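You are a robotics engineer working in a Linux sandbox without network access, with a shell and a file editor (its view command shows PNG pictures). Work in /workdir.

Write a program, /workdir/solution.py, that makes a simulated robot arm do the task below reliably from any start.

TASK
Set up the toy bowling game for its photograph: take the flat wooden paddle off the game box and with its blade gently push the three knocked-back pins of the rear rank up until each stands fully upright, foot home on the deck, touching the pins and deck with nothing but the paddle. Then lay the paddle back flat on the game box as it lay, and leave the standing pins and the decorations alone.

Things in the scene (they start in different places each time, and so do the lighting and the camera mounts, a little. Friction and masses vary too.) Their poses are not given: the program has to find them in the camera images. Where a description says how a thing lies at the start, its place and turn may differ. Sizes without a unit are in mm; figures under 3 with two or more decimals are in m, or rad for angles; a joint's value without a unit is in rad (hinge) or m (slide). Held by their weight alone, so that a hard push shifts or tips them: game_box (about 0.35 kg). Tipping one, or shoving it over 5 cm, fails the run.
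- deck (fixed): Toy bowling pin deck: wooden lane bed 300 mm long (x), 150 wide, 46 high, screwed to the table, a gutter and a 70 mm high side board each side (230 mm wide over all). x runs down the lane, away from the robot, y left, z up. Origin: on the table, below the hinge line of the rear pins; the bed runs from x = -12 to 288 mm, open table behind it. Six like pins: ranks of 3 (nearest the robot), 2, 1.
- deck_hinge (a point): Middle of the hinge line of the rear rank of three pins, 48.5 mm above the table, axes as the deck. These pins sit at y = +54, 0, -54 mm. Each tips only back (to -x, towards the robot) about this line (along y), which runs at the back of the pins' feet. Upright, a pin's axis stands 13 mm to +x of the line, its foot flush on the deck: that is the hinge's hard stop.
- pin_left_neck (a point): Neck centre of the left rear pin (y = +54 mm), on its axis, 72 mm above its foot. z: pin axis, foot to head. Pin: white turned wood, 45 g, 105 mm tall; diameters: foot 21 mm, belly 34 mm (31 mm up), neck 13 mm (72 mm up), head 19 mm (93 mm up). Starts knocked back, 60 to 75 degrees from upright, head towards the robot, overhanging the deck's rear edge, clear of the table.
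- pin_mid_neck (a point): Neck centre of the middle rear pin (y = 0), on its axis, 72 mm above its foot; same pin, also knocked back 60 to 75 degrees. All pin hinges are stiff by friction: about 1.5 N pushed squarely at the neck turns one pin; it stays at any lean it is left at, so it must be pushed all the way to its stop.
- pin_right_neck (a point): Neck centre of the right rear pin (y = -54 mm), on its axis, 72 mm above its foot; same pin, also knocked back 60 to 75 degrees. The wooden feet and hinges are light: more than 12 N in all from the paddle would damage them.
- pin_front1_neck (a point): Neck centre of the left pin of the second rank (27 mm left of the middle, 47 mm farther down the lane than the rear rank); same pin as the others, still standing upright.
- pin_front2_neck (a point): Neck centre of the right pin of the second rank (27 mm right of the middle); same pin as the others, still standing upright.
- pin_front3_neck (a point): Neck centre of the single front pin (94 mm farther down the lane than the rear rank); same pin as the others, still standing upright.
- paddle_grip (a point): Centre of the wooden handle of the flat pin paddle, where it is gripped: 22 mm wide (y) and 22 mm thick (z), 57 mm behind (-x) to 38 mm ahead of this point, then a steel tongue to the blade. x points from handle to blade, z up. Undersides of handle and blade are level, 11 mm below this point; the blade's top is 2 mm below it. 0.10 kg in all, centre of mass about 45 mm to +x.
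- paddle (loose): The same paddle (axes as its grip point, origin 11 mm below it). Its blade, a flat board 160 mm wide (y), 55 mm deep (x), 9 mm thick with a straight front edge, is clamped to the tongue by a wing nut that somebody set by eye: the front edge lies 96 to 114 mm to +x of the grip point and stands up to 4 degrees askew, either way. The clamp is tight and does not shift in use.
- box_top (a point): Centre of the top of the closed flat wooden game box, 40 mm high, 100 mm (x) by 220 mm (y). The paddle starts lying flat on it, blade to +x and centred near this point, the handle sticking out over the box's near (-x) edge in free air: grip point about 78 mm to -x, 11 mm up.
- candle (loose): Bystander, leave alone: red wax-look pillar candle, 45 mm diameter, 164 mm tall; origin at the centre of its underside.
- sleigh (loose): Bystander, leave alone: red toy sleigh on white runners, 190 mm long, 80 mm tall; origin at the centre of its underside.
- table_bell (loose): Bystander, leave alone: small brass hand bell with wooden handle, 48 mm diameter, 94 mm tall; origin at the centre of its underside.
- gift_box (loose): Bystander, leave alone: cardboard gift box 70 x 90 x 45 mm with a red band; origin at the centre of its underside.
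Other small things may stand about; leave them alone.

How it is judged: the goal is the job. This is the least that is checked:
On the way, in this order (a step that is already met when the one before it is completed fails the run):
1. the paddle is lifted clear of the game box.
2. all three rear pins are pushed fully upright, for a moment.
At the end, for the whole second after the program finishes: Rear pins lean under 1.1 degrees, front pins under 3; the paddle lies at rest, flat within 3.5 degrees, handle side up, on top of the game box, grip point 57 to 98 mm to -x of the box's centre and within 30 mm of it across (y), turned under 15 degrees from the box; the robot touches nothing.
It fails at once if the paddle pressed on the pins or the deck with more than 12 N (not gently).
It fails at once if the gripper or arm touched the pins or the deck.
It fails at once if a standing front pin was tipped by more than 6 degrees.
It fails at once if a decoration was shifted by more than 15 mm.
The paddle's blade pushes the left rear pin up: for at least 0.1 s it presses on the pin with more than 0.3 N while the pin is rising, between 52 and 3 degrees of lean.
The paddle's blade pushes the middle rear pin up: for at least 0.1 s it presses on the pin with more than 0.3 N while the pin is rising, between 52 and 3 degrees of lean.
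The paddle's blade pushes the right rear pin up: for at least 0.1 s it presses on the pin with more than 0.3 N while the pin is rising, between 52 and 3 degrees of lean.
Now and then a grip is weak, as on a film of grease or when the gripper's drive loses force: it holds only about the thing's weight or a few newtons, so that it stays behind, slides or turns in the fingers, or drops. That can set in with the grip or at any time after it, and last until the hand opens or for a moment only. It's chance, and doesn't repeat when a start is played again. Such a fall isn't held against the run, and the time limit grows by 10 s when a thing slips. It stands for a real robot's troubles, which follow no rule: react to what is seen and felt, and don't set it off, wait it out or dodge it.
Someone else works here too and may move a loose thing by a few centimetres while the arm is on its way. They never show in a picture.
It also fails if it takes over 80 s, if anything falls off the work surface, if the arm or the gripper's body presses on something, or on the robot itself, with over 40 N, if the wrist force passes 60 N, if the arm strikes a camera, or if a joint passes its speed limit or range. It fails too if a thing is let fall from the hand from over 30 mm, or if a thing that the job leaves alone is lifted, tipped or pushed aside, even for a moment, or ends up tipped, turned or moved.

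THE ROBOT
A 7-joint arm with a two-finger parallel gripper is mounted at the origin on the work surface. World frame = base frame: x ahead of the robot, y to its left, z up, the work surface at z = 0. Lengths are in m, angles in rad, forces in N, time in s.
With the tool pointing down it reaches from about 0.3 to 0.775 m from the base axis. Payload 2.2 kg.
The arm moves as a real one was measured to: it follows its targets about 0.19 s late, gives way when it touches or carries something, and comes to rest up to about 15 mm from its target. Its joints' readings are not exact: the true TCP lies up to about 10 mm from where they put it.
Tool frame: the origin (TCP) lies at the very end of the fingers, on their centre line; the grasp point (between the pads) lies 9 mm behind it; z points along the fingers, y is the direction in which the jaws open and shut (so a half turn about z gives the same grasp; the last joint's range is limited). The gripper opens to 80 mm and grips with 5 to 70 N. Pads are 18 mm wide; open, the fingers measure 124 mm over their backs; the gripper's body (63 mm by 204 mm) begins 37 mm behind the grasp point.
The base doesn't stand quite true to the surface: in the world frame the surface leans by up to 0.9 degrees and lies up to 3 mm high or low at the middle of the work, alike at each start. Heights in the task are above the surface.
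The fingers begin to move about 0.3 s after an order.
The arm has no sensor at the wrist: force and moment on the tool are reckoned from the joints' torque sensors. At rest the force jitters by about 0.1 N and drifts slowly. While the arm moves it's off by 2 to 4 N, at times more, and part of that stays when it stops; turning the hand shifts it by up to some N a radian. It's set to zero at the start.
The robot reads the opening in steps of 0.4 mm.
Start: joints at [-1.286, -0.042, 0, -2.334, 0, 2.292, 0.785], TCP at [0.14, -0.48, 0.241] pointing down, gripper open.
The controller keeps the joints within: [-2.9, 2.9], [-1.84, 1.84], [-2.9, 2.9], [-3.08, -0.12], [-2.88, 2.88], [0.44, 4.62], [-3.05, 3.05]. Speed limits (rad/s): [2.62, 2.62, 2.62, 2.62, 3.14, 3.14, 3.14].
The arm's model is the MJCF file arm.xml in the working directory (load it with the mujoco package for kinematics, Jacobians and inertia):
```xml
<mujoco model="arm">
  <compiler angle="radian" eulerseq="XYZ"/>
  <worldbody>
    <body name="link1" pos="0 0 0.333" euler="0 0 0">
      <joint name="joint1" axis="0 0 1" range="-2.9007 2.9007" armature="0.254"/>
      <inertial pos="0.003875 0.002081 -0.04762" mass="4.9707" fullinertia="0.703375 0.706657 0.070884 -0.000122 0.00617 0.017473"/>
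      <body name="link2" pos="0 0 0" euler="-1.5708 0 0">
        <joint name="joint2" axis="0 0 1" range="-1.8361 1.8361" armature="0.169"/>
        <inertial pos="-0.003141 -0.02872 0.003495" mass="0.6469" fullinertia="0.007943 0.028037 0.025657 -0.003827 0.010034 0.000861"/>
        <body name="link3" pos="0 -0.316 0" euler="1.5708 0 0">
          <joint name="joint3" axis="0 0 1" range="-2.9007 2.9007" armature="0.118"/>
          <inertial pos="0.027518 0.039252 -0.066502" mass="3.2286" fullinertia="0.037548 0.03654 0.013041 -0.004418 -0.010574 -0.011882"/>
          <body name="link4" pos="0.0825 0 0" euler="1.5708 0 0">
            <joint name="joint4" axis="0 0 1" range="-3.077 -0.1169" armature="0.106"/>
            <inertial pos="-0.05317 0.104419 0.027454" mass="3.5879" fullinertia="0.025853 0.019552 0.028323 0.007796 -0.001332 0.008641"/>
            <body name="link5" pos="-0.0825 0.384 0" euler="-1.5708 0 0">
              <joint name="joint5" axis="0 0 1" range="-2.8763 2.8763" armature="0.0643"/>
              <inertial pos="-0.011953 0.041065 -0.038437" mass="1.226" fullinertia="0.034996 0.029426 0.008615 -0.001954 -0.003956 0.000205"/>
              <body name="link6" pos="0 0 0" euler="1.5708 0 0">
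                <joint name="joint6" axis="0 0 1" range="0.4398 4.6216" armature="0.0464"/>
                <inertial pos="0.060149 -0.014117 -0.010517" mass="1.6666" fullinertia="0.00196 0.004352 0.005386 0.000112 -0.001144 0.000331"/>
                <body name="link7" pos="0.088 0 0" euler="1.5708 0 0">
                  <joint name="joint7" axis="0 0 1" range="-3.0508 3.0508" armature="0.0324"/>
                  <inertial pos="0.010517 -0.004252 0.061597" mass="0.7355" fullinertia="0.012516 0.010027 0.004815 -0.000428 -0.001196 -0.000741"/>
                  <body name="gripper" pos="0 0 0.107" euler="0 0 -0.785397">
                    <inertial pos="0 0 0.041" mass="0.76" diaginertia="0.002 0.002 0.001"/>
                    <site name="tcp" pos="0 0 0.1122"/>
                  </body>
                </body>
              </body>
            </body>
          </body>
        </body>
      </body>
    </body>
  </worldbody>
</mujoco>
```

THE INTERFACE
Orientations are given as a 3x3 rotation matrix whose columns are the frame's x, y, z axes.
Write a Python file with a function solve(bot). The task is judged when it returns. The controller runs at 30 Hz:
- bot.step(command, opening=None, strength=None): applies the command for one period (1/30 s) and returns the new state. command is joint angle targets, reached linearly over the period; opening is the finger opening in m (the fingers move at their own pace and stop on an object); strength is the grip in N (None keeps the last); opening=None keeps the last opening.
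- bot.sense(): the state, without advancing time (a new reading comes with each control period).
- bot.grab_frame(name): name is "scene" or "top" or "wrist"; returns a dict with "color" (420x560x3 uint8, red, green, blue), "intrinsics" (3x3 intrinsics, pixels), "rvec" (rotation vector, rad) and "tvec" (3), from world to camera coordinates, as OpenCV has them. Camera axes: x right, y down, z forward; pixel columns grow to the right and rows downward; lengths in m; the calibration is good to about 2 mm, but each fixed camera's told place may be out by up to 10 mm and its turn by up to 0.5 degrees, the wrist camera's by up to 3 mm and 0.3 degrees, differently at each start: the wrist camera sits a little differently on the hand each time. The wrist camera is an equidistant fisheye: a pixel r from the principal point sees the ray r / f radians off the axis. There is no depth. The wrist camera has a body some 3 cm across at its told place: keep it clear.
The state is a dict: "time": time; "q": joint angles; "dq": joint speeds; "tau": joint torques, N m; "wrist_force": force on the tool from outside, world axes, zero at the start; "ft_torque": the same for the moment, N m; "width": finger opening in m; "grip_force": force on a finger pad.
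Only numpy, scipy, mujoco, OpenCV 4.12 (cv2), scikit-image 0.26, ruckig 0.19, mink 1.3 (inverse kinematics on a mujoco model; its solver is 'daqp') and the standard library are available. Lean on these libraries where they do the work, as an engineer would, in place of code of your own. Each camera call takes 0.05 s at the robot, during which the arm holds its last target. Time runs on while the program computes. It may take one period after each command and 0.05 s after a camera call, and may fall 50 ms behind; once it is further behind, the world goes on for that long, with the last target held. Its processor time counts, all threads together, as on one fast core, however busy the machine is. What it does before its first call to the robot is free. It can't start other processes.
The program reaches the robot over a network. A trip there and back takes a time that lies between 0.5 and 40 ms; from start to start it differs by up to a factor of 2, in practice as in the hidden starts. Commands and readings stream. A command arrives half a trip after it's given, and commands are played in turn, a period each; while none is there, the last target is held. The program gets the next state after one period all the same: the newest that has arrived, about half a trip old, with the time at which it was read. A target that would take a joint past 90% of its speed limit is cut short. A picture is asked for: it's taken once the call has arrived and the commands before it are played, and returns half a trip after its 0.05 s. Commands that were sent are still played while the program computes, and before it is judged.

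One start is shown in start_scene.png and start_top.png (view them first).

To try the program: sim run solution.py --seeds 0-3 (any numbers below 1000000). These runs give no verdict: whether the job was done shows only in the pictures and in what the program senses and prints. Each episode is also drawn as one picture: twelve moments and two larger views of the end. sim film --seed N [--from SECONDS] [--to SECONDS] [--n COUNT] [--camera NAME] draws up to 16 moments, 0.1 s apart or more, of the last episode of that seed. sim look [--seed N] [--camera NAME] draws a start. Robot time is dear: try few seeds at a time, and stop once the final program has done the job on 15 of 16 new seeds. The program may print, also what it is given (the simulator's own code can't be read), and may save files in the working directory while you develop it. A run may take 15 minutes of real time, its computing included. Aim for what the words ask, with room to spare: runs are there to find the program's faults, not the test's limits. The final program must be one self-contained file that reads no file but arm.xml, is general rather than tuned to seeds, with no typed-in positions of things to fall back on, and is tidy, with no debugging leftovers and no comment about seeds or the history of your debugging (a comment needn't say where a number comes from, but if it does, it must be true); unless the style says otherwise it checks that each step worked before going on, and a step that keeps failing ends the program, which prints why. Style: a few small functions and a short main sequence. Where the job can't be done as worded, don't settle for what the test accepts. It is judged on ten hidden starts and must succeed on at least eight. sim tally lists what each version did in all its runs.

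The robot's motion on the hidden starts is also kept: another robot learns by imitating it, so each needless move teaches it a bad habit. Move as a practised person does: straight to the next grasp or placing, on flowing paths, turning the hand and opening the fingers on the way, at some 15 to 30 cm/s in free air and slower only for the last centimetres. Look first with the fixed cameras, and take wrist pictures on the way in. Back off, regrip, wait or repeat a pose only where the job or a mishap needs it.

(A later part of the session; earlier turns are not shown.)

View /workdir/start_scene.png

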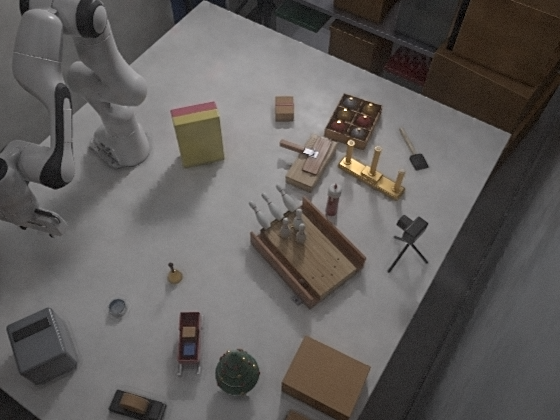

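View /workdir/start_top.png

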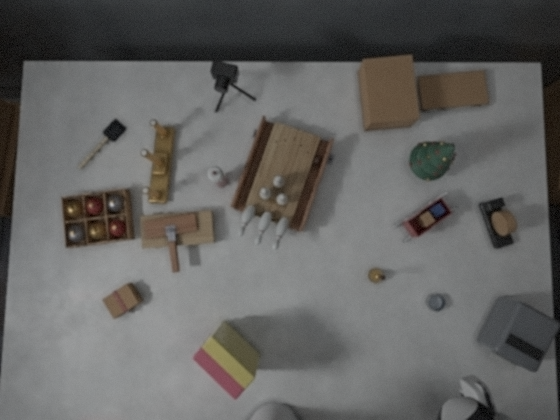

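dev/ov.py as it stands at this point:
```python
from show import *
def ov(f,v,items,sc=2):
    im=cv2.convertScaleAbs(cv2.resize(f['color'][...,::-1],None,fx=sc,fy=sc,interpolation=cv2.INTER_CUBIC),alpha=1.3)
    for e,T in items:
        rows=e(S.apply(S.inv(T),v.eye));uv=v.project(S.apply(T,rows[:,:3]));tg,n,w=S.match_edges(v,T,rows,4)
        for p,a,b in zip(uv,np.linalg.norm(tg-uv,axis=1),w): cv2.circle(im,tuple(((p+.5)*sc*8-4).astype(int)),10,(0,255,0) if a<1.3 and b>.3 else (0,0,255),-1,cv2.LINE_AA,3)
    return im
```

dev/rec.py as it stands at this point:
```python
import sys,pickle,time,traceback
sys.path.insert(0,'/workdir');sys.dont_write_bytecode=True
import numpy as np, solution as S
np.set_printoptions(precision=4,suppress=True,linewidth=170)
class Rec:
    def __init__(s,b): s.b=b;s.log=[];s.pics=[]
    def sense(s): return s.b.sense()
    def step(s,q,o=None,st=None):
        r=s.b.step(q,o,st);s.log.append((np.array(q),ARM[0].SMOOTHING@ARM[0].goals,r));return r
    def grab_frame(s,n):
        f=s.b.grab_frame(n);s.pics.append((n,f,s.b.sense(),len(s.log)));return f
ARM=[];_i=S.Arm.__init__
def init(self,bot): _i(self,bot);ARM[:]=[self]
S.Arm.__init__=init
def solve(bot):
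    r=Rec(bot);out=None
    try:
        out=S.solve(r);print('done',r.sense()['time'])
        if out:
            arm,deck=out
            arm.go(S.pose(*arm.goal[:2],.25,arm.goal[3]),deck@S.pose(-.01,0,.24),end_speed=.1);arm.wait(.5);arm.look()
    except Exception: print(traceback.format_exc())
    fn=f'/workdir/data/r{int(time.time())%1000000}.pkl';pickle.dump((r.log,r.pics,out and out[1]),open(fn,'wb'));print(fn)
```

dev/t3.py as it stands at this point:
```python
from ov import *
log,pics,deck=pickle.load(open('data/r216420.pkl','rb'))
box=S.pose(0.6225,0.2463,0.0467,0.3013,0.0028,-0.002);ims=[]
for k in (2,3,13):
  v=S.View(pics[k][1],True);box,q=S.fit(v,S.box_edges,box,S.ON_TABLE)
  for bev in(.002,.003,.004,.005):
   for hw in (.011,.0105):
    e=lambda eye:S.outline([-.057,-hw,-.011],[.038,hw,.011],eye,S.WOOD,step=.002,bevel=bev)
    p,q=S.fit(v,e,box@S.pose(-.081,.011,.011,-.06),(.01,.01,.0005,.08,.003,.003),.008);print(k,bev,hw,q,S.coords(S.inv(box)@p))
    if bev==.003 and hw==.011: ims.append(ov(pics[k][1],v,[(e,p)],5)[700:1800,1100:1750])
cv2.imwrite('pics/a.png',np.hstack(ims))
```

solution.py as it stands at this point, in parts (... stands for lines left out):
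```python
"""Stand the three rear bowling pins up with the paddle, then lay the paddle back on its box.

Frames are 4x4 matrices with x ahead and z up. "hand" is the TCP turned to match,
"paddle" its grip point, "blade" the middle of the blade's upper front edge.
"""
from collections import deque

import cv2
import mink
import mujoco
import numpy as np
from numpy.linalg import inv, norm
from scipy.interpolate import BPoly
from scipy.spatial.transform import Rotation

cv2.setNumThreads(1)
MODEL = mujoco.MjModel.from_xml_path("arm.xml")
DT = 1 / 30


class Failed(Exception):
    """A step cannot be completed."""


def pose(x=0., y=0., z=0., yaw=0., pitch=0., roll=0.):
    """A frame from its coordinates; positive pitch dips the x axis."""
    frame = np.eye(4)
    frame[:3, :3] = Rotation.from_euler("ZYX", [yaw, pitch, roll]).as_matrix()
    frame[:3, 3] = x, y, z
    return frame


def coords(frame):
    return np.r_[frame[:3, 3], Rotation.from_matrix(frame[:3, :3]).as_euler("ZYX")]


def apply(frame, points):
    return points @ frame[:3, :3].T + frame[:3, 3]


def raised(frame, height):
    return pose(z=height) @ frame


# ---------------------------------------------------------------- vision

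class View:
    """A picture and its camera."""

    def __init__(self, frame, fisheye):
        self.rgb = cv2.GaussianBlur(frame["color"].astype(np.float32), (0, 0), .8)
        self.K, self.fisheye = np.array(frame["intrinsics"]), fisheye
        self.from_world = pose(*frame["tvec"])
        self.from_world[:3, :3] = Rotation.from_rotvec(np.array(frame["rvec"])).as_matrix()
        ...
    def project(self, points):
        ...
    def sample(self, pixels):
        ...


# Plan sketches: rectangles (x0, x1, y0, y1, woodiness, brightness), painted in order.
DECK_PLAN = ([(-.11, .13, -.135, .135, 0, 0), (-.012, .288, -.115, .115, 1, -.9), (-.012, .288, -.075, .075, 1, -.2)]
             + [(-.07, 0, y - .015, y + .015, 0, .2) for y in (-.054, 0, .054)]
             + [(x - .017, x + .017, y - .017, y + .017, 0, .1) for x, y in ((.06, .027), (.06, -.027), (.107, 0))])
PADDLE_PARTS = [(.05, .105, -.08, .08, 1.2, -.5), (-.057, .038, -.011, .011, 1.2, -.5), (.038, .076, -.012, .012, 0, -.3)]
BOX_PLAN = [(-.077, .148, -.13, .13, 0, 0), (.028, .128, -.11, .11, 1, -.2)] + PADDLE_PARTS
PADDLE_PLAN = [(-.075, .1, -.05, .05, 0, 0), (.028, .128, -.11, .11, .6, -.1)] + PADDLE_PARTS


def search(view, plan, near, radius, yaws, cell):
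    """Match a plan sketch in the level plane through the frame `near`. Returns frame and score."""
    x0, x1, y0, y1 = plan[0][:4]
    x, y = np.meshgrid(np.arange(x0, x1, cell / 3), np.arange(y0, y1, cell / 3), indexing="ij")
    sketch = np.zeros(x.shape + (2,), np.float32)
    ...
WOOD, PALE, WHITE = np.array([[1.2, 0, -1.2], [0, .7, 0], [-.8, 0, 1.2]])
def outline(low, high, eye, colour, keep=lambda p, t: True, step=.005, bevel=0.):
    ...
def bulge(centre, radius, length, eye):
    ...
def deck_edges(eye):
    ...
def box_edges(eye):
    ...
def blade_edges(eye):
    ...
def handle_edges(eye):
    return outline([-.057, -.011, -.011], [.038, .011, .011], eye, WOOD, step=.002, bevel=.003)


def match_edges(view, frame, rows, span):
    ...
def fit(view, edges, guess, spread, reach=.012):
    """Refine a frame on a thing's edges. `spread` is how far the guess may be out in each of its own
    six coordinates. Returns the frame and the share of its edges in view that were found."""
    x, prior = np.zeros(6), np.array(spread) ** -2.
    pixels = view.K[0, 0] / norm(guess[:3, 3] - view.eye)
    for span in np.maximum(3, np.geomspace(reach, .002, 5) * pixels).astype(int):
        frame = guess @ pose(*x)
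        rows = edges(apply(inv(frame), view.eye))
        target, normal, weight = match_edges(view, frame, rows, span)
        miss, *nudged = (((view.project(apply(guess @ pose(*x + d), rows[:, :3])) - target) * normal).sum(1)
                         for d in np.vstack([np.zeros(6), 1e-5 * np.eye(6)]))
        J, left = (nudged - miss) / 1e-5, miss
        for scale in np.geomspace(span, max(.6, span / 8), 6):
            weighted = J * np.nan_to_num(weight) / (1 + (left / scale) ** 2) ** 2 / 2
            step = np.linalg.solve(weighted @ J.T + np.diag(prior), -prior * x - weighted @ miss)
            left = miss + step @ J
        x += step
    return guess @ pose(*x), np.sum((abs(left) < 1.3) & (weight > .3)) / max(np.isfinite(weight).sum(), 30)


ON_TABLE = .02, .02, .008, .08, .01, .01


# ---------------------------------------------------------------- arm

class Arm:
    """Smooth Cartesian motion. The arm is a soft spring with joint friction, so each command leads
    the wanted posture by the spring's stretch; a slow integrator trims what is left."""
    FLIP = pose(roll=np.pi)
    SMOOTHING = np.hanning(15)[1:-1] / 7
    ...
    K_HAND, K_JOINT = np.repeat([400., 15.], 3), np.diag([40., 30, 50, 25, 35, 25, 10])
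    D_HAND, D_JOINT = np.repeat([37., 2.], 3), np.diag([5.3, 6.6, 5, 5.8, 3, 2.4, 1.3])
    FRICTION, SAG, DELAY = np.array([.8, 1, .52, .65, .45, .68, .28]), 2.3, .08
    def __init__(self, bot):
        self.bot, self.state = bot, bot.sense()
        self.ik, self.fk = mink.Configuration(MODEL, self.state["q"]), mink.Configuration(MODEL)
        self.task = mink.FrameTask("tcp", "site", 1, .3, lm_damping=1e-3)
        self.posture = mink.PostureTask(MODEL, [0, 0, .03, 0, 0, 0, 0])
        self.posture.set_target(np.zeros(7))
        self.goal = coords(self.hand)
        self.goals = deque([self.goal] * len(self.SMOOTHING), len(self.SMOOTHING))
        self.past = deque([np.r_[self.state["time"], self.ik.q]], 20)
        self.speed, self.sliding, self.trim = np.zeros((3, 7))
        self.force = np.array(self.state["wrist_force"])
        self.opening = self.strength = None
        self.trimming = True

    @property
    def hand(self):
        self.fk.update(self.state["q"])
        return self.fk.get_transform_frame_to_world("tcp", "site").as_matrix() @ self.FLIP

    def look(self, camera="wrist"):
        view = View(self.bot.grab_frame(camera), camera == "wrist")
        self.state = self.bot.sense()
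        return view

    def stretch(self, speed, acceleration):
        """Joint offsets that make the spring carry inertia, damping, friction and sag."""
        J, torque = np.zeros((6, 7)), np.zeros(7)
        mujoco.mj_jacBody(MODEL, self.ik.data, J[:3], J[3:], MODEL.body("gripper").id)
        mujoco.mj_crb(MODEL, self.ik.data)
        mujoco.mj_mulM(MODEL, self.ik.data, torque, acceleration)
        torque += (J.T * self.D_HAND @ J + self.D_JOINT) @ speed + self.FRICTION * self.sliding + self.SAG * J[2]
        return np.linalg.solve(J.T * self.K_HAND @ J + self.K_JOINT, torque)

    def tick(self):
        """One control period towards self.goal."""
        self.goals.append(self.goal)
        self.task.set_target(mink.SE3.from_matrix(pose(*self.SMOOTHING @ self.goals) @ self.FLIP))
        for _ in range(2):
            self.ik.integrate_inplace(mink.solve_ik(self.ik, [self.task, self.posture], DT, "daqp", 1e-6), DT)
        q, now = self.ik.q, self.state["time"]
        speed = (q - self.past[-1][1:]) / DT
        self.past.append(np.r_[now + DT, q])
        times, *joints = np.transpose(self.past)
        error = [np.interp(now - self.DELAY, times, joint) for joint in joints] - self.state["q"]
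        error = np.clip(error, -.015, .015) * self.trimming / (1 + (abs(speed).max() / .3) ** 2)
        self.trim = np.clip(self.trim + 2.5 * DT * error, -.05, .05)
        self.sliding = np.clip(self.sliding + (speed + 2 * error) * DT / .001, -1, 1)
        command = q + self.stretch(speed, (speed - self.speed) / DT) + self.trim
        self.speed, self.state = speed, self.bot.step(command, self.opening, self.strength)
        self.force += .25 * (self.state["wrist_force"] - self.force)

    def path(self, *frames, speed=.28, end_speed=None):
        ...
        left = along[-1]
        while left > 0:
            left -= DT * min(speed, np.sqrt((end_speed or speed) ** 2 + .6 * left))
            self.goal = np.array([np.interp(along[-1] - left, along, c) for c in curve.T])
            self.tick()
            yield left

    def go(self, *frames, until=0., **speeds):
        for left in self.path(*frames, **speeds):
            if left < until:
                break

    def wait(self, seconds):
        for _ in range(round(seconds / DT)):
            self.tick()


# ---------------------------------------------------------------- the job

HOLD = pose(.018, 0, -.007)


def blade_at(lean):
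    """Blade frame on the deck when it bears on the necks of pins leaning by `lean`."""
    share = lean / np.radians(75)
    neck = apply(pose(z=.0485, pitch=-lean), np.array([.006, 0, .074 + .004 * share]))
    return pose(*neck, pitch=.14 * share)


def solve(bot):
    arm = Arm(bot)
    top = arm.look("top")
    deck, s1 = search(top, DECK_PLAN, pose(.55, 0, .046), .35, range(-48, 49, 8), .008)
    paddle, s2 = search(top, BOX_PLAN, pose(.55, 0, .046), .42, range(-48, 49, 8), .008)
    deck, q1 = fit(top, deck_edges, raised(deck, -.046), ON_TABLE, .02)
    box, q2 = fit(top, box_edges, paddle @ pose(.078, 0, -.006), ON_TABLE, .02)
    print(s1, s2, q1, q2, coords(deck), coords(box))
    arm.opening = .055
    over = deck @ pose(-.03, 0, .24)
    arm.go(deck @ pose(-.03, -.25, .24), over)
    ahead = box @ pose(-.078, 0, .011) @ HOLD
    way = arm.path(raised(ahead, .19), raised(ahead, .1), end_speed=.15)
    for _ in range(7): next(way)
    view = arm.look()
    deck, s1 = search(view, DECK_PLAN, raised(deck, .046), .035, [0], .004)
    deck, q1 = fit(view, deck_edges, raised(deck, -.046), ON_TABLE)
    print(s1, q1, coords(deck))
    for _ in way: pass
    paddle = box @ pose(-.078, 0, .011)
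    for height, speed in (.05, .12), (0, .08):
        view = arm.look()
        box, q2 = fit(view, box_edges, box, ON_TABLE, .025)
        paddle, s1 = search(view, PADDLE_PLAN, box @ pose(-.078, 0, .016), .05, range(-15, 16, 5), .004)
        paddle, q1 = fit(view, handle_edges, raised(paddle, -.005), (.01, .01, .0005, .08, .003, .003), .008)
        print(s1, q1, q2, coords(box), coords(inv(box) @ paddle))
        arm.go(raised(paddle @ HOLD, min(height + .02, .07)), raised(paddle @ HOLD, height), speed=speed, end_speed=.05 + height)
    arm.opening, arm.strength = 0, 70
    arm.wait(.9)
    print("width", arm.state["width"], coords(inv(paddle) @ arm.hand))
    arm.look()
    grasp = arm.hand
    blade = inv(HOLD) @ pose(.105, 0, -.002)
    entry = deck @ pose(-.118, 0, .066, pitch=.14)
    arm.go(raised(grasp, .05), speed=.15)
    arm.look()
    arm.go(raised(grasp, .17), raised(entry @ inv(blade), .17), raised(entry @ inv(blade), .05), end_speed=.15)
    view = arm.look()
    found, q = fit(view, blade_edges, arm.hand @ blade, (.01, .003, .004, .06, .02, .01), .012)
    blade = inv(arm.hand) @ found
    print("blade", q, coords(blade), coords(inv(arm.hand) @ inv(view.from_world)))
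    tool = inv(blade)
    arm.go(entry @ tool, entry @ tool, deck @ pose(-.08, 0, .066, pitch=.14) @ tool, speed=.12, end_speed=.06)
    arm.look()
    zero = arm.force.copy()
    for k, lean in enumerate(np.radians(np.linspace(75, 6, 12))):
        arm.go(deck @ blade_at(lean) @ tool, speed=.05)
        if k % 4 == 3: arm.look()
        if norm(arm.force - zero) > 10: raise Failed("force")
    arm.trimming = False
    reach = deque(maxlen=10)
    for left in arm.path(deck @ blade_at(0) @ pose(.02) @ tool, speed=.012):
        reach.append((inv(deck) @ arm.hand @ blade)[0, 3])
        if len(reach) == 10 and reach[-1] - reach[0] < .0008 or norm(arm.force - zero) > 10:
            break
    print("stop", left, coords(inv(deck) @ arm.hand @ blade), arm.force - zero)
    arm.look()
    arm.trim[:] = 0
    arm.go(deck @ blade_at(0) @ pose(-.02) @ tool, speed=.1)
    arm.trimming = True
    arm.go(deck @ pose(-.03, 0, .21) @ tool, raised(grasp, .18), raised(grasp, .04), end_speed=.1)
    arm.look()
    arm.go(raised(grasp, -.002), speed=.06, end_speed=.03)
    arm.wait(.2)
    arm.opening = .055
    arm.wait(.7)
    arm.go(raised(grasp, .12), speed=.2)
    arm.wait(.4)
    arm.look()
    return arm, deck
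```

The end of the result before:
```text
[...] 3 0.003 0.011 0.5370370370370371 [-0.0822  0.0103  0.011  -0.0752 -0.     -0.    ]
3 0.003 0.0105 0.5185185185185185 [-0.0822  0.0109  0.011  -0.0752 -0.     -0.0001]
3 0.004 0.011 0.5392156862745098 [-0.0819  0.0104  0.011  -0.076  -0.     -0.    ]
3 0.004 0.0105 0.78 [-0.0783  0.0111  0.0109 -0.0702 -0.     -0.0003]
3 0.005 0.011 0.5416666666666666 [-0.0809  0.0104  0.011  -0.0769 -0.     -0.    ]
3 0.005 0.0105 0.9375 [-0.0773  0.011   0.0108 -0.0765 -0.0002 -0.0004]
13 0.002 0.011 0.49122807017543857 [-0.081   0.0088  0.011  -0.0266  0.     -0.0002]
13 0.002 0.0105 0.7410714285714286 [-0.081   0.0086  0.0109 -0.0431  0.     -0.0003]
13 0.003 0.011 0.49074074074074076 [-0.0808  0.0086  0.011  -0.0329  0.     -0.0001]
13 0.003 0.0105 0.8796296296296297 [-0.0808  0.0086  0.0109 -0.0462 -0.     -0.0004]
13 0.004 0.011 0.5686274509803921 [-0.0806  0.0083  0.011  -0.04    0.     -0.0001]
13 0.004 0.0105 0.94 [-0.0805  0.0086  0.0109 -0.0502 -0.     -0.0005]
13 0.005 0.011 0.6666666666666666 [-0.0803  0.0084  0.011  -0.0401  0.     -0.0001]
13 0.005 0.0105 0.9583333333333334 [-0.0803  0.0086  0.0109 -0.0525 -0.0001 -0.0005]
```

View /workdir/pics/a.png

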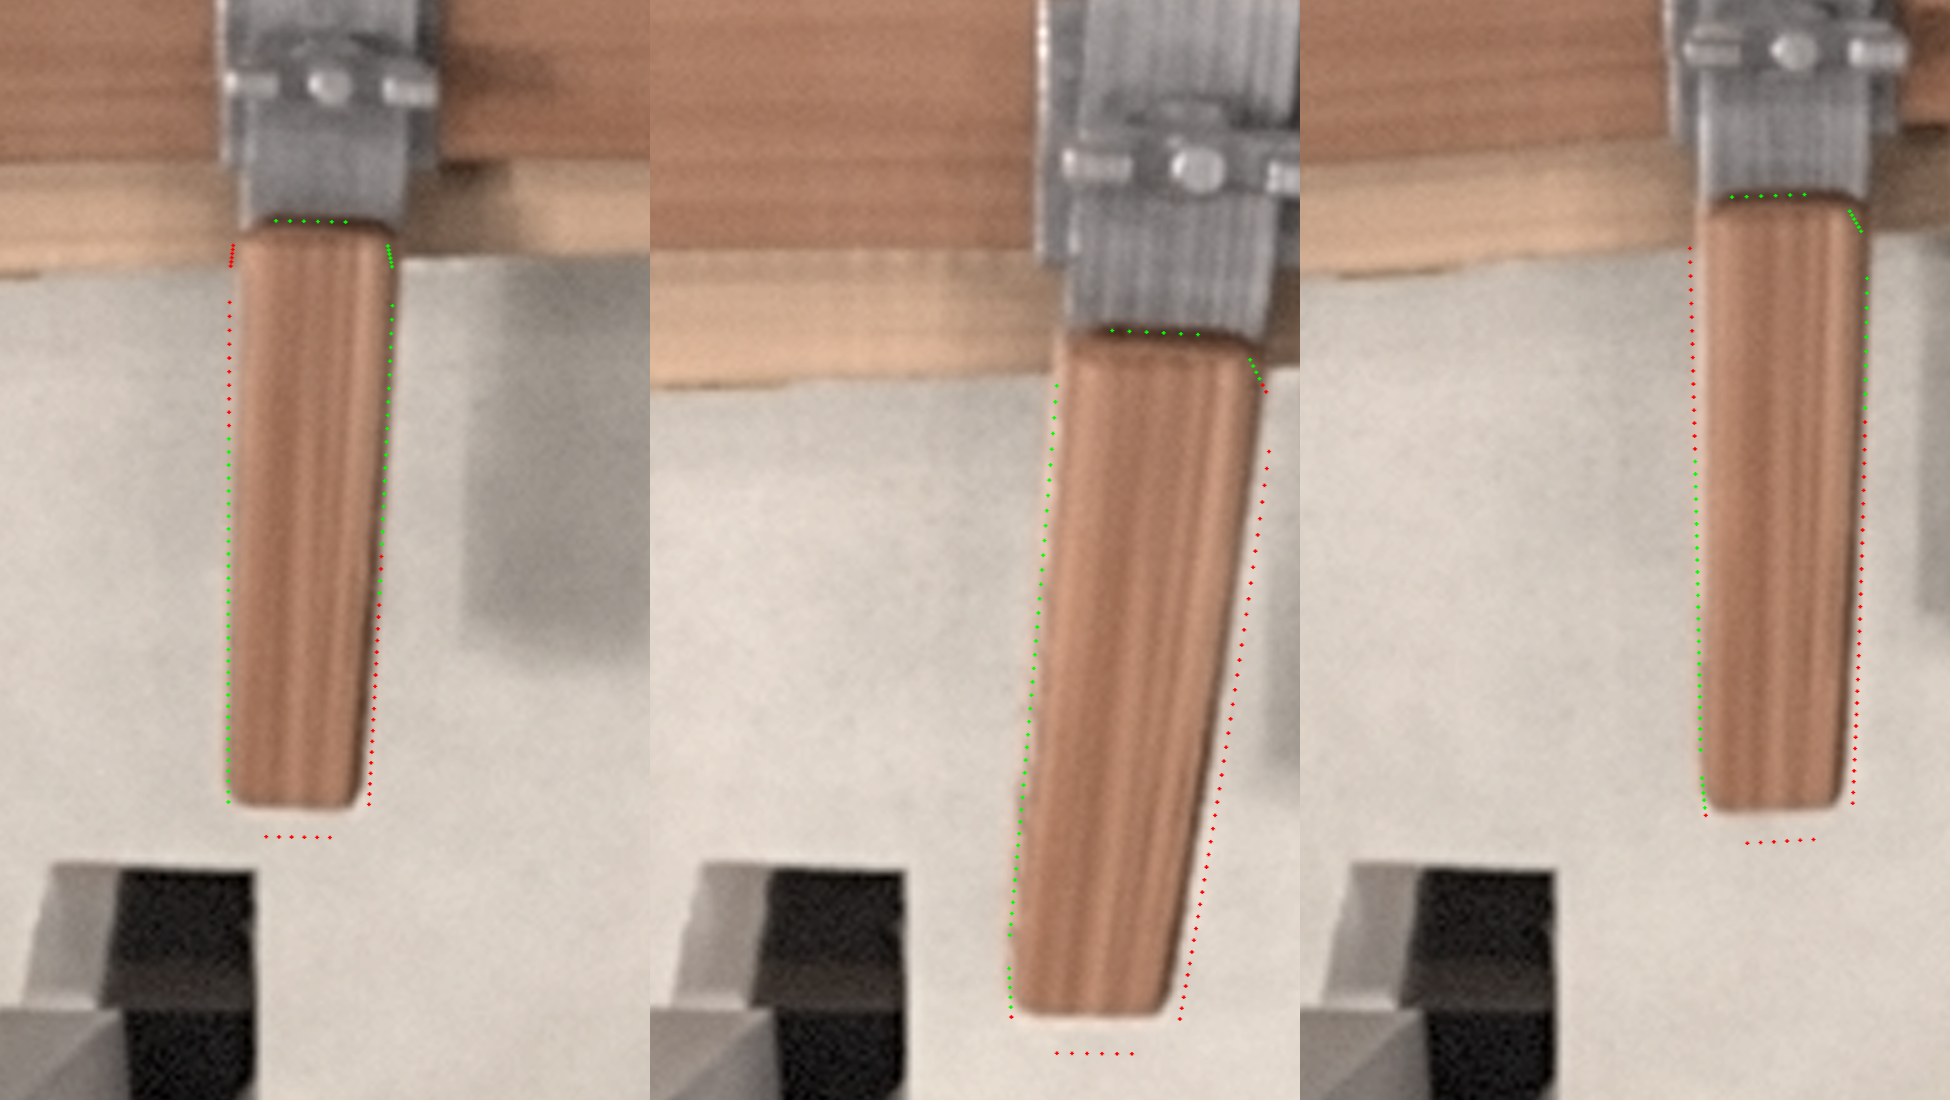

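```bash
cd /workdir; python - <<'E'
s=open('solution.py').read()
s=s[:s.index('# ---------------------------------------------------------------- the job')]
def rep(a,b):
    global s
    assert s.count(a)==1,a
    s=s.replace(a,b)
rep('''class Failed(Exception):
    """A step cannot be completed."""
''','''class Failed(Exception):
    """The job cannot go on."""


class Mishap(Exception):
    """A step went wrong and can be tried again."""
''')
rep("from collections import deque\n","from collections import deque\nfrom types import SimpleNamespace\n")
rep('''def raised(frame, height):
    return pose(z=height) @ frame
''','''def raised(frame, height):
    return pose(z=height) @ frame


def at_height(frame, z):
    """The frame made level and put at height z."""
    x, y, _, yaw = coords(frame)[:4]
    return pose(x, y, z, yaw)
''')
rep('''    return outline([-.057, -.011, -.011], [.038, .011, .011], eye, WOOD, step=.002, bevel=.003)
''','''    """The rounded handle, whose dark rim makes it look a little narrow, and its joint with the tongue."""
    return np.vstack([outline([-.057, -.0104, -.011], [.038, .0104, .011], eye, WOOD, lambda p, t: p[0] < .03, .002, .004),
                      outline([0, -.009, .003], [.038, .009, .003], eye, WOOD, lambda p, t: p[0] > .037, .002)])


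def rank_edges(eye):
    """Heads and far sides of the bellies of the rear pins, standing."""
    rows = np.vstack([bulge(np.array([.013, y, z]), radius, length, eye) for y in (-.054, 0, .054)
                      for z, radius, length in ((.077, .017, .037), (.139, .0095, .012))])
    return rows[(rows[:, 0] > .016) | (rows[:, 2] > .12)]
''')
rep('''BOX_PLAN = [(-.077, .148, -.13, .13, 0, 0), (.028, .128, -.11, .11, 1, -.2)] + PADDLE_PARTS
PADDLE_PLAN = [(-.075, .1, -.05, .05, 0, 0), (.028, .128, -.11, .11, .6, -.1)] + PADDLE_PARTS
''','''SET_PLAN = [(-.077, .148, -.13, .13, 0, 0), (.028, .128, -.11, .11, 1, -.2)] + PADDLE_PARTS
BOX_PLAN = [(-.07, .07, -.13, .13, 0, 0), (-.05, .05, -.11, .11, 1, -.3)]
LAID_PLAN = [(-.05, .1, -.045, .045, 0, 0), (.028, .128, -.11, .11, .6, -.1)] + PADDLE_PARTS
FALLEN_PLAN = [(-.075, .12, -.095, .095, 0, 0)] + PADDLE_PARTS
''')
rep('''ON_TABLE = .02, .02, .008, .08, .01, .01
''','''# How far a guess may be out in x, y, z, yaw, pitch and roll.
ON_TABLE = .02, .02, .008, .08, .01, .01
IN_PLANE = .01, .01, .0005, .08, .003, .003
IN_HAND = .01, .003, .004, .06, .05, .01
ANY_WAY = .015, .015, .015, .15, .2, .15
''')
rep('''        self.goal = coords(self.hand)
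        self.goals = deque([self.goal] * len(self.SMOOTHING), len(self.SMOOTHING))
        self.past = deque([np.r_[self.state["time"], self.ik.q]], 20)
        self.speed, self.sliding, self.trim = np.zeros((3, 7))
        self.force = np.array(self.state["wrist_force"])
        self.opening = self.strength = None
        self.trimming = True
''','''        self.force = np.array(self.state["wrist_force"])
        self.opening = self.strength = None
        self.mount = self.look().from_world @ self.hand
        self.halt()

    def halt(self):
        """Give up the present move and any push, and stay where the arm is."""
        self.ik.update(self.state["q"])
        self.goal = coords(self.hand)
        self.goals = deque([self.goal] * len(self.SMOOTHING), len(self.SMOOTHING))
        self.past = deque([np.r_[self.state["time"], self.ik.q]], 20)
        self.speed, self.sliding, self.trim = np.zeros((3, 7))
        self.soft = np.zeros(3)
''')
rep('''    def stretch(self, speed, acceleration):
        """Joint offsets that make the spring carry inertia, damping, friction and sag."""
        J, torque = np.zeros((6, 7)), np.zeros(7)
        mujoco.mj_jacBody(MODEL, self.ik.data, J[:3], J[3:], MODEL.body("gripper").id)
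''','''    def hand_in(self, view):
        """The hand's frame at the instant of a wrist picture."""
        return inv(view.from_world) @ self.mount

    def stretch(self, J, speed, acceleration):
        """Joint offsets that make the spring carry inertia, damping, friction and sag."""
        torque = np.zeros(7)
''')
rep('''        q, now = self.ik.q, self.state["time"]
''','''        q, now, J = self.ik.q, self.state["time"], np.zeros((6, 7))
        mujoco.mj_jacBody(MODEL, self.ik.data, J[:3], J[3:], MODEL.body("gripper").id)
''')
rep('''        error = np.clip(error, -.015, .015) * self.trimming / (1''','''        error -= np.linalg.pinv(J)[:, :3] @ self.soft * (self.soft @ J[:3] @ error)
        error = np.clip(error, -.015, .015) / (1''')
rep("self.stretch(speed,","self.stretch(J, speed,")
rep('''a slow integrator trims what is left."""''','''a slow integrator trims what is left, except along
    the direction `soft`."""''')
rep('''    def go(self, *frames, until=0., **speeds):
        for left in self.path(*frames, **speeds):
            if left < until:
                break
''','''    def go(self, *frames, check=None, **speeds):
        for _ in self.path(*frames, **speeds):
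            if check:
                check()
''')
s+='''# ---------------------------------------------------------------- the job

HOME = pose(-.078, 0, .011)      # paddle on its box
BLADE = pose(.105, 0, -.002)     # blade on the paddle, give or take the clamp
HOLD_AT, HOLD_BACK = .018, -.038  # places to grip, along the handle
OPEN, FIRM, LIGHT = .055, 70, 8
ARC_TOP = .25                    # control height that takes a carry over the pins and decorations
MOST_FORCE = 10


def survey(arm):
    """Find deck and box with the top camera."""
    view, reachable, yaws = arm.look("top"), pose(.55, 0, .046), range(-48, 49, 8)
    deck = search(view, DECK_PLAN, reachable, .35, yaws, .008)[0]
    deck, deck_seen = fit(view, deck_edges, raised(deck, -.046), ON_TABLE, .02)
    paddle = search(view, SET_PLAN, reachable, .42, yaws, .008)[0]
    box, box_seen = fit(view, box_edges, paddle @ pose(.078, 0, -.006), ON_TABLE, .02)
    print("survey", deck_seen, box_seen, coords(deck), coords(box))
    if min(deck_seen, box_seen) < .5:
        raise Failed("the top camera does not show the deck and the game box")
    return SimpleNamespace(deck=deck, box=box, box_from_top=box, paddle=box @ HOME, home=None,
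                           in_hand=None, blade=None, pins_up=False)


def approach(arm, job):
    """Swing to the paddle, measuring the deck with the wrist camera in passing."""
    arm.opening = OPEN
    above = job.paddle @ pose(HOLD_AT)
    arm.go(job.deck @ pose(-.03, -.25, .24), job.deck @ pose(-.03, 0, .24))
    for tick, _ in enumerate(arm.path(at_height(above, .24), at_height(above, .14), end_speed=.2)):
        if tick == 6:
            view = arm.look()
            deck = search(view, DECK_PLAN, raised(job.deck, .046), .035, [0], .004)[0]
            job.deck, seen = fit(view, deck_edges, raised(deck, -.046), ON_TABLE)
            print("deck", seen, coords(job.deck))
            if seen < .55:
                raise Failed("the wrist camera does not show the deck")


def paddle_on_box(view, job):
    """Update the box; return the paddle if it lies on it."""
    box, seen = fit(view, box_edges, job.box, ON_TABLE)
    if seen < .85:
        guess = search(view, BOX_PLAN, job.box, .07, range(-18, 19, 6), .005)[0]
        box, seen = max((box, seen), fit(view, box_edges, guess, ON_TABLE), key=lambda f: f[1])
    if seen > .6:
        job.box = box
    paddle, score = search(view, LAID_PLAN, raised(job.box @ HOME, .005), .06, range(-24, 25, 6), .004)
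    paddle, found = fit(view, handle_edges, raised(paddle, -.005), IN_PLANE, .008)
    print(" on box", seen, score, found, coords(job.box), coords(inv(job.box) @ paddle))
    supported = (inv(job.box) @ paddle @ pose(.045))[0, 3] > -.052
    return paddle if supported and score > .55 and found > .55 else None


def paddle_fallen(view, job):
    """Return the paddle if it lies near where it was last known, flat or propped on something."""
    flat = search(view, FALLEN_PLAN, at_height(job.paddle, job.deck[2, 3] + .011), .12, range(-90, 91, 10), .005)[0]
    best, most = None, 1.
    for lift in 0, .015, .03, .045:
        guess = flat @ BLADE
        ray = view.eye - guess[:3, 3]
        guess = pose(*ray * lift / ray[2]) @ guess @ pose(pitch=-lift / .15)
        blade, blade_seen = fit(view, blade_edges, guess, ANY_WAY, .02)
        paddle, handle_seen = fit(view, handle_edges, blade @ inv(BLADE), (.01, .01, .001, .08, .03, .01), .015)
        print(" fallen", blade_seen, handle_seen, coords(paddle))
        if blade_seen + handle_seen > most:
            best, most = paddle, blade_seen + handle_seen
    return best


def find_paddle(arm, job):
    """Locate the paddle with the wrist camera, from higher up if need be."""
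    for _ in range(2):
        view = arm.look()
        paddle = paddle_on_box(view, job)
        job.on_box = paddle is not None
        paddle = paddle if job.on_box else paddle_fallen(view, job)
        if paddle is not None:
            job.paddle = paddle
            return
        arm.go(at_height(arm.hand, ARC_TOP), at_height(job.paddle, ARC_TOP), end_speed=.1)
        arm.wait(.3)
    raise Failed("the paddle cannot be seen")


def grasp_frame(job):
    """An upright hand round the handle; at its tail if the wrist camera would else come near the pins."""
    x, y, _ = (inv(job.deck) @ job.paddle @ BLADE)[:3, 3]
    handle = job.paddle @ pose(HOLD_BACK if x > -.13 and abs(y) < .13 else HOLD_AT)
    return at_height(handle, handle[2, 3] - .007)


def pick_up(arm, job):
    """Come down on the handle, with a last look on the way, and grip it."""
    for _ in range(3):
        grasp = grasp_frame(job)
        arm.go(at_height(grasp, max(arm.goal[2] - .03, grasp[2, 3] + .04)), raised(grasp, .03), speed=.2, end_speed=.08)
        find_paddle(arm, job)
        if norm((grasp_frame(job) - grasp)[:3, 3]) < .008 and arm.goal[2] < grasp[2, 3] + .04:
            break
    else:
        raise Failed("the paddle is never seen twice in one place")
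    arm.go(raised(grasp_frame(job), .015), grasp_frame(job), speed=.08, end_speed=.05)
    arm.opening, arm.strength = 0, FIRM
    arm.wait(.8)
    job.in_hand, job.blade = inv(arm.hand) @ job.paddle, None
    print("grip", arm.state["time"], arm.state["width"], coords(job.in_hand))
    if not .018 < arm.state["width"] < .026:
        raise Mishap("the fingers missed the handle")


def feel_paddle(arm, job):
    """Keep track of the paddle while the fingers are on it."""
    if arm.state["width"] < .012:
        raise Mishap("the paddle left the fingers")
    job.paddle = arm.hand @ job.in_hand


def see_blade(arm, job):
    """Measure the blade in the hand; it must not have moved there. Returns the picture."""
    view = arm.look()
    before = job.in_hand @ BLADE if job.blade is None else job.blade
    blade, seen = fit(view, blade_edges, arm.hand_in(view) @ before, IN_HAND, .014 if job.blade is None else .006)
    blade = inv(arm.hand_in(view)) @ blade
    shift = coords(inv(before) @ blade)
    print(" blade", arm.state["time"], seen, coords(blade), arm.state["grip_force"])
    if seen < .35 or abs(shift[2]) > .006 or abs(shift[0]) > (.015 if job.blade is None else .003):
        raise Mishap("the paddle moved in the fingers")
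    return view, blade


def bring_to_pins(arm, job):
    """Lift the paddle off the box and carry it to just behind the pins' heads."""
    def check():
        feel_paddle(arm, job)

    start = pose(*arm.goal)
    behind = job.deck @ pose(-.118, 0, .066, pitch=.14) @ inv(job.in_hand @ BLADE)
    arm.go(raised(start, .03), speed=.15, check=check)
    for tick, _ in enumerate(arm.path(at_height(start, ARC_TOP), raised(behind, .15), raised(behind, .04), end_speed=.15)):
        check()
        if tick == 16:
            see_blade(arm, job)
    job.blade = see_blade(arm, job)[1]


def on_necks(job, lean):
    """Hand frame that puts the blade's edge on the necks of pins leaning by `lean` degrees.
    Low down the blade dips like a scoop, which keeps the wrist high."""
    neck = apply(pose(z=.0485, pitch=-np.radians(lean)), np.array([.006, 0, .074 + .004 * lean / 75]))
    return job.deck @ pose(*neck, pitch=.14 * lean / 75) @ inv(job.blade)


def seat_pins(arm, job, check):
    """Creep on until the blade stalls on the hinge stops and the force rises."""
    ahead = arm.soft = job.deck[:3, 0]
    travel, push = [], []
    for _ in arm.path(pose(*.015 * ahead) @ on_necks(job, 0), speed=.011):
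        check()
        travel.append((inv(job.deck) @ arm.hand @ job.blade)[0, 3])
        push.append(-arm.force @ ahead)
        if len(travel) > 12 and travel[-1] - travel[-7] < .0006 and push[-1] > np.median(push[-20:-6]) + 1.2 and travel[-1] > 0:
            return
    raise Mishap("the pins' stops were not felt")


def check_pins(arm, job):
    """With the blade on the stops, the three pins must stand in a row square to the lane."""
    view, blade = see_blade(arm, job)
    rank, seen = fit(view, rank_edges, job.deck, (.004, .004, .004, .02, .002, .01), .005)
    blade, rank = coords(inv(job.deck) @ arm.hand_in(view) @ blade), coords(inv(job.deck) @ rank)
    print("seated", blade, "rank", seen, rank)


def push_pins(arm, job):
    """Slip the blade under the heads, sweep the pins up about their hinge, and draw the blade back."""
    def check():
        feel_paddle(arm, job)
        if norm(arm.force - unloaded) > MOST_FORCE:
            raise Mishap("the blade met too much resistance")

    behind, under = (job.deck @ pose(x, 0, .066, pitch=.14) @ inv(job.blade) for x in (-.118, -.082))
    arm.go(behind, behind, under, speed=.12, end_speed=.06, check=lambda: feel_paddle(arm, job))
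    unloaded = arm.force.copy()
    try:
        for lean in range(76, 5, -5):
            arm.go(on_necks(job, lean), speed=min(.05, .02 + .001 * lean), check=check)
            if lean in (61, 41, 21):
                see_blade(arm, job)
        seat_pins(arm, job, check)
        print("force", arm.force - unloaded)
        check_pins(arm, job)
        job.pins_up = True
    finally:
        arm.halt()
        back = .025 if job.pins_up else .125 + (inv(job.deck) @ arm.hand @ job.blade)[0, 3]
        arm.go(pose(*-back * job.deck[:3, 0]) @ arm.hand, speed=.12)


def follow_box(arm, job):
    """Shift the box's frame by as much as the top camera has seen it move."""
    view = arm.look("top")
    guess = search(view, BOX_PLAN, job.box_from_top, .07, range(-12, 13, 6), .007)[0]
    box, seen = max((fit(view, box_edges, g, IN_PLANE) for g in (job.box_from_top, guess)), key=lambda f: f[1])
    print("follow", seen, coords(inv(job.box_from_top) @ box))


def put_back(arm, job, slipped):
    """Carry the paddle to the box, set it down as it lay, and let go."""
    def check():
        feel_paddle(arm, job)

    follow_box(arm, job)
    rest = job.box @ job.home @ inv(job.in_hand)
    start = pose(*arm.goal)
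    rise = min(ARC_TOP, max(start[2, 3], rest[2, 3] + .04) + .6 * norm((rest - start)[:2, 3]))
    arm.go(at_height(start @ pose(-.02), rise), at_height(rest, rise), raised(rest, .06 if slipped else .025), end_speed=.1, check=check)
    if slipped:
        arm.strength = LIGHT
    arm.go(raised(rest, .004), speed=.08, end_speed=.025, check=check)
    arm.go(raised(rest, -.002), speed=.02)
    arm.wait(.1)
    release(arm)


def release(arm):
    arm.opening = OPEN
    arm.wait(.55)
    arm.go(raised(pose(*arm.goal), .11), speed=.22, end_speed=.1)
    arm.wait(.2)


def lies_home(job):
    x, y, _, yaw = coords(inv(job.box) @ job.paddle)[:4]
    return job.on_box and abs(x - HOME[0, 3]) < .015 and abs(y) < .024 and abs(yaw) < .2


def solve(bot):
    arm = Arm(bot)
    try:
        job = survey(arm)
        approach(arm, job)
        find_paddle(arm, job)
        x, y, _, yaw = coords(inv(job.box) @ job.paddle)[:4]
        job.home = pose(np.clip(x, -.086, -.07), np.clip(y, -.016, .016), HOME[2, 3], np.clip(yaw, -.14, .14))
        for _ in range(5):
            try:
                pick_up(arm, job)
                if not job.pins_up:
                    bring_to_pins(arm, job)
                    push_pins(arm, job)
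                put_back(arm, job, False)
            except Mishap as mishap:
                print("MISHAP", mishap, arm.state["time"])
                if .012 < arm.state["width"] < .026:
                    put_back(arm, job, True)
                else:
                    release(arm)
            find_paddle(arm, job)
            if job.pins_up and lies_home(job):
                return arm, job.deck
        raise Failed("too many mishaps")
    except Failed as reason:
        print("Stopped:", reason)
'''
open('solution.py','w').write(s)
r=open('dev/rec.py').read()
r=r.replace("deck@S.pose(-.01,0,.24),end_speed=.1)","deck@S.pose(-.115,-.024,.215,pitch=-.45),end_speed=.1)")
open('dev/rec.py','w').write(r)
E
cat > dev/t3.py <<'E'
from ov import *
from types import SimpleNamespace as NS
log,pics,deck=pickle.load(open('data/r216420.pkl','rb'))
V=[S.View(p[1],p[0]=='wrist') for p in pics];job=NS(box=S.pose(0.6225,0.2463,0.0467,0.3013,0.0028,-0.002))
for k in (2,3,4,13): S.paddle_on_box(V[k],job)
mount=V[14].from_world@fk(pics[14][2]['q']);ims=[]
for k in range(4,13):
    h=S.inv(V[k].from_world)@mount;b,q=S.fit(V[k],S.blade_edges,h@S.pose(.087,0,.005),S.IN_HAND,.014);print(k,q,S.coords(S.inv(h)@b))
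    it=[(S.blade_edges,b)]
    if k==11: r,q=S.fit(V[k],S.rank_edges,deck,(.004, .004, .004, .02, .002, .01), .005);print('rank',q,S.coords(S.inv(deck)@r));it+=[(S.rank_edges,r)]
    if k in(5,6,9,11): ims.append(ov(pics[k][1],V[k],it))
cv2.imwrite('pics/a.png',np.vstack([np.hstack(ims[:2]),np.hstack(ims[2:])]))
E
python dev/t3.py
```

View /workdir/pics/a.png

```text
 on box 0.9649122807017544 0.8745604753494263 0.9560439560439561 [ 0.6225  0.2463  0.0467  0.3012  0.0051 -0.0031] [-0.0783  0.0114  0.0109 -0.0782 -0.0001  0.    ]
 on box 0.9473684210526315 0.7730342745780945 0.9270833333333334 [ 0.6223  0.2474  0.0468  0.3025  0.0068 -0.0046] [-0.0783  0.0111  0.0108 -0.0751 -0.0001 -0.0004]
 on box 1.0 0.520458459854126 0.5681818181818182 [ 0.6216  0.2483  0.0465  0.3048  0.0042 -0.0091] [-0.0775  0.0061  0.011   0.0162  0.     -0.    ]
 on box 0.956140350877193 0.8954046368598938 0.9583333333333334 [ 0.6226  0.2472  0.0471  0.302   0.0059 -0.0064] [-0.0779  0.0083  0.0109 -0.0521 -0.0001 -0.0006]
4 0.62 [ 0.0832  0.0077  0.0187  0.0678 -0.007   0.0095]
5 0.5523809523809524 [ 0.0835  0.0076  0.0133  0.0679 -0.0128  0.0096]
6 0.9203539823008849 [ 0.0847  0.0034  0.0026  0.0694 -0.0103  0.0008]
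7 0.9464285714285714 [ 0.0847  0.0027  0.0045  0.07   -0.0387 -0.0016]
8 0.6818181818181818 [ 0.0847  0.0028  0.0052  0.0702 -0.0547 -0.0009]
9 0.7053571428571429 [ 0.0846  0.0029  0.0046  0.0706 -0.0491  0.0001]
10 0.5714285714285714 [ 0.0847  0.0027  0.0045  0.0707 -0.043  -0.0019]
11 0.7232142857142857 [ 0.0847  0.0027  0.0047  0.0713 -0.0441  0.0004]
rank 0.44871794871794873 [-0.0007  0.0028  0.0012 -0.0016  0.0001 -0.0007]
12 0.8117647058823529 [ 0.0962 -0.0065  0.0205  0.0828  0.0232 -0.0222]
```

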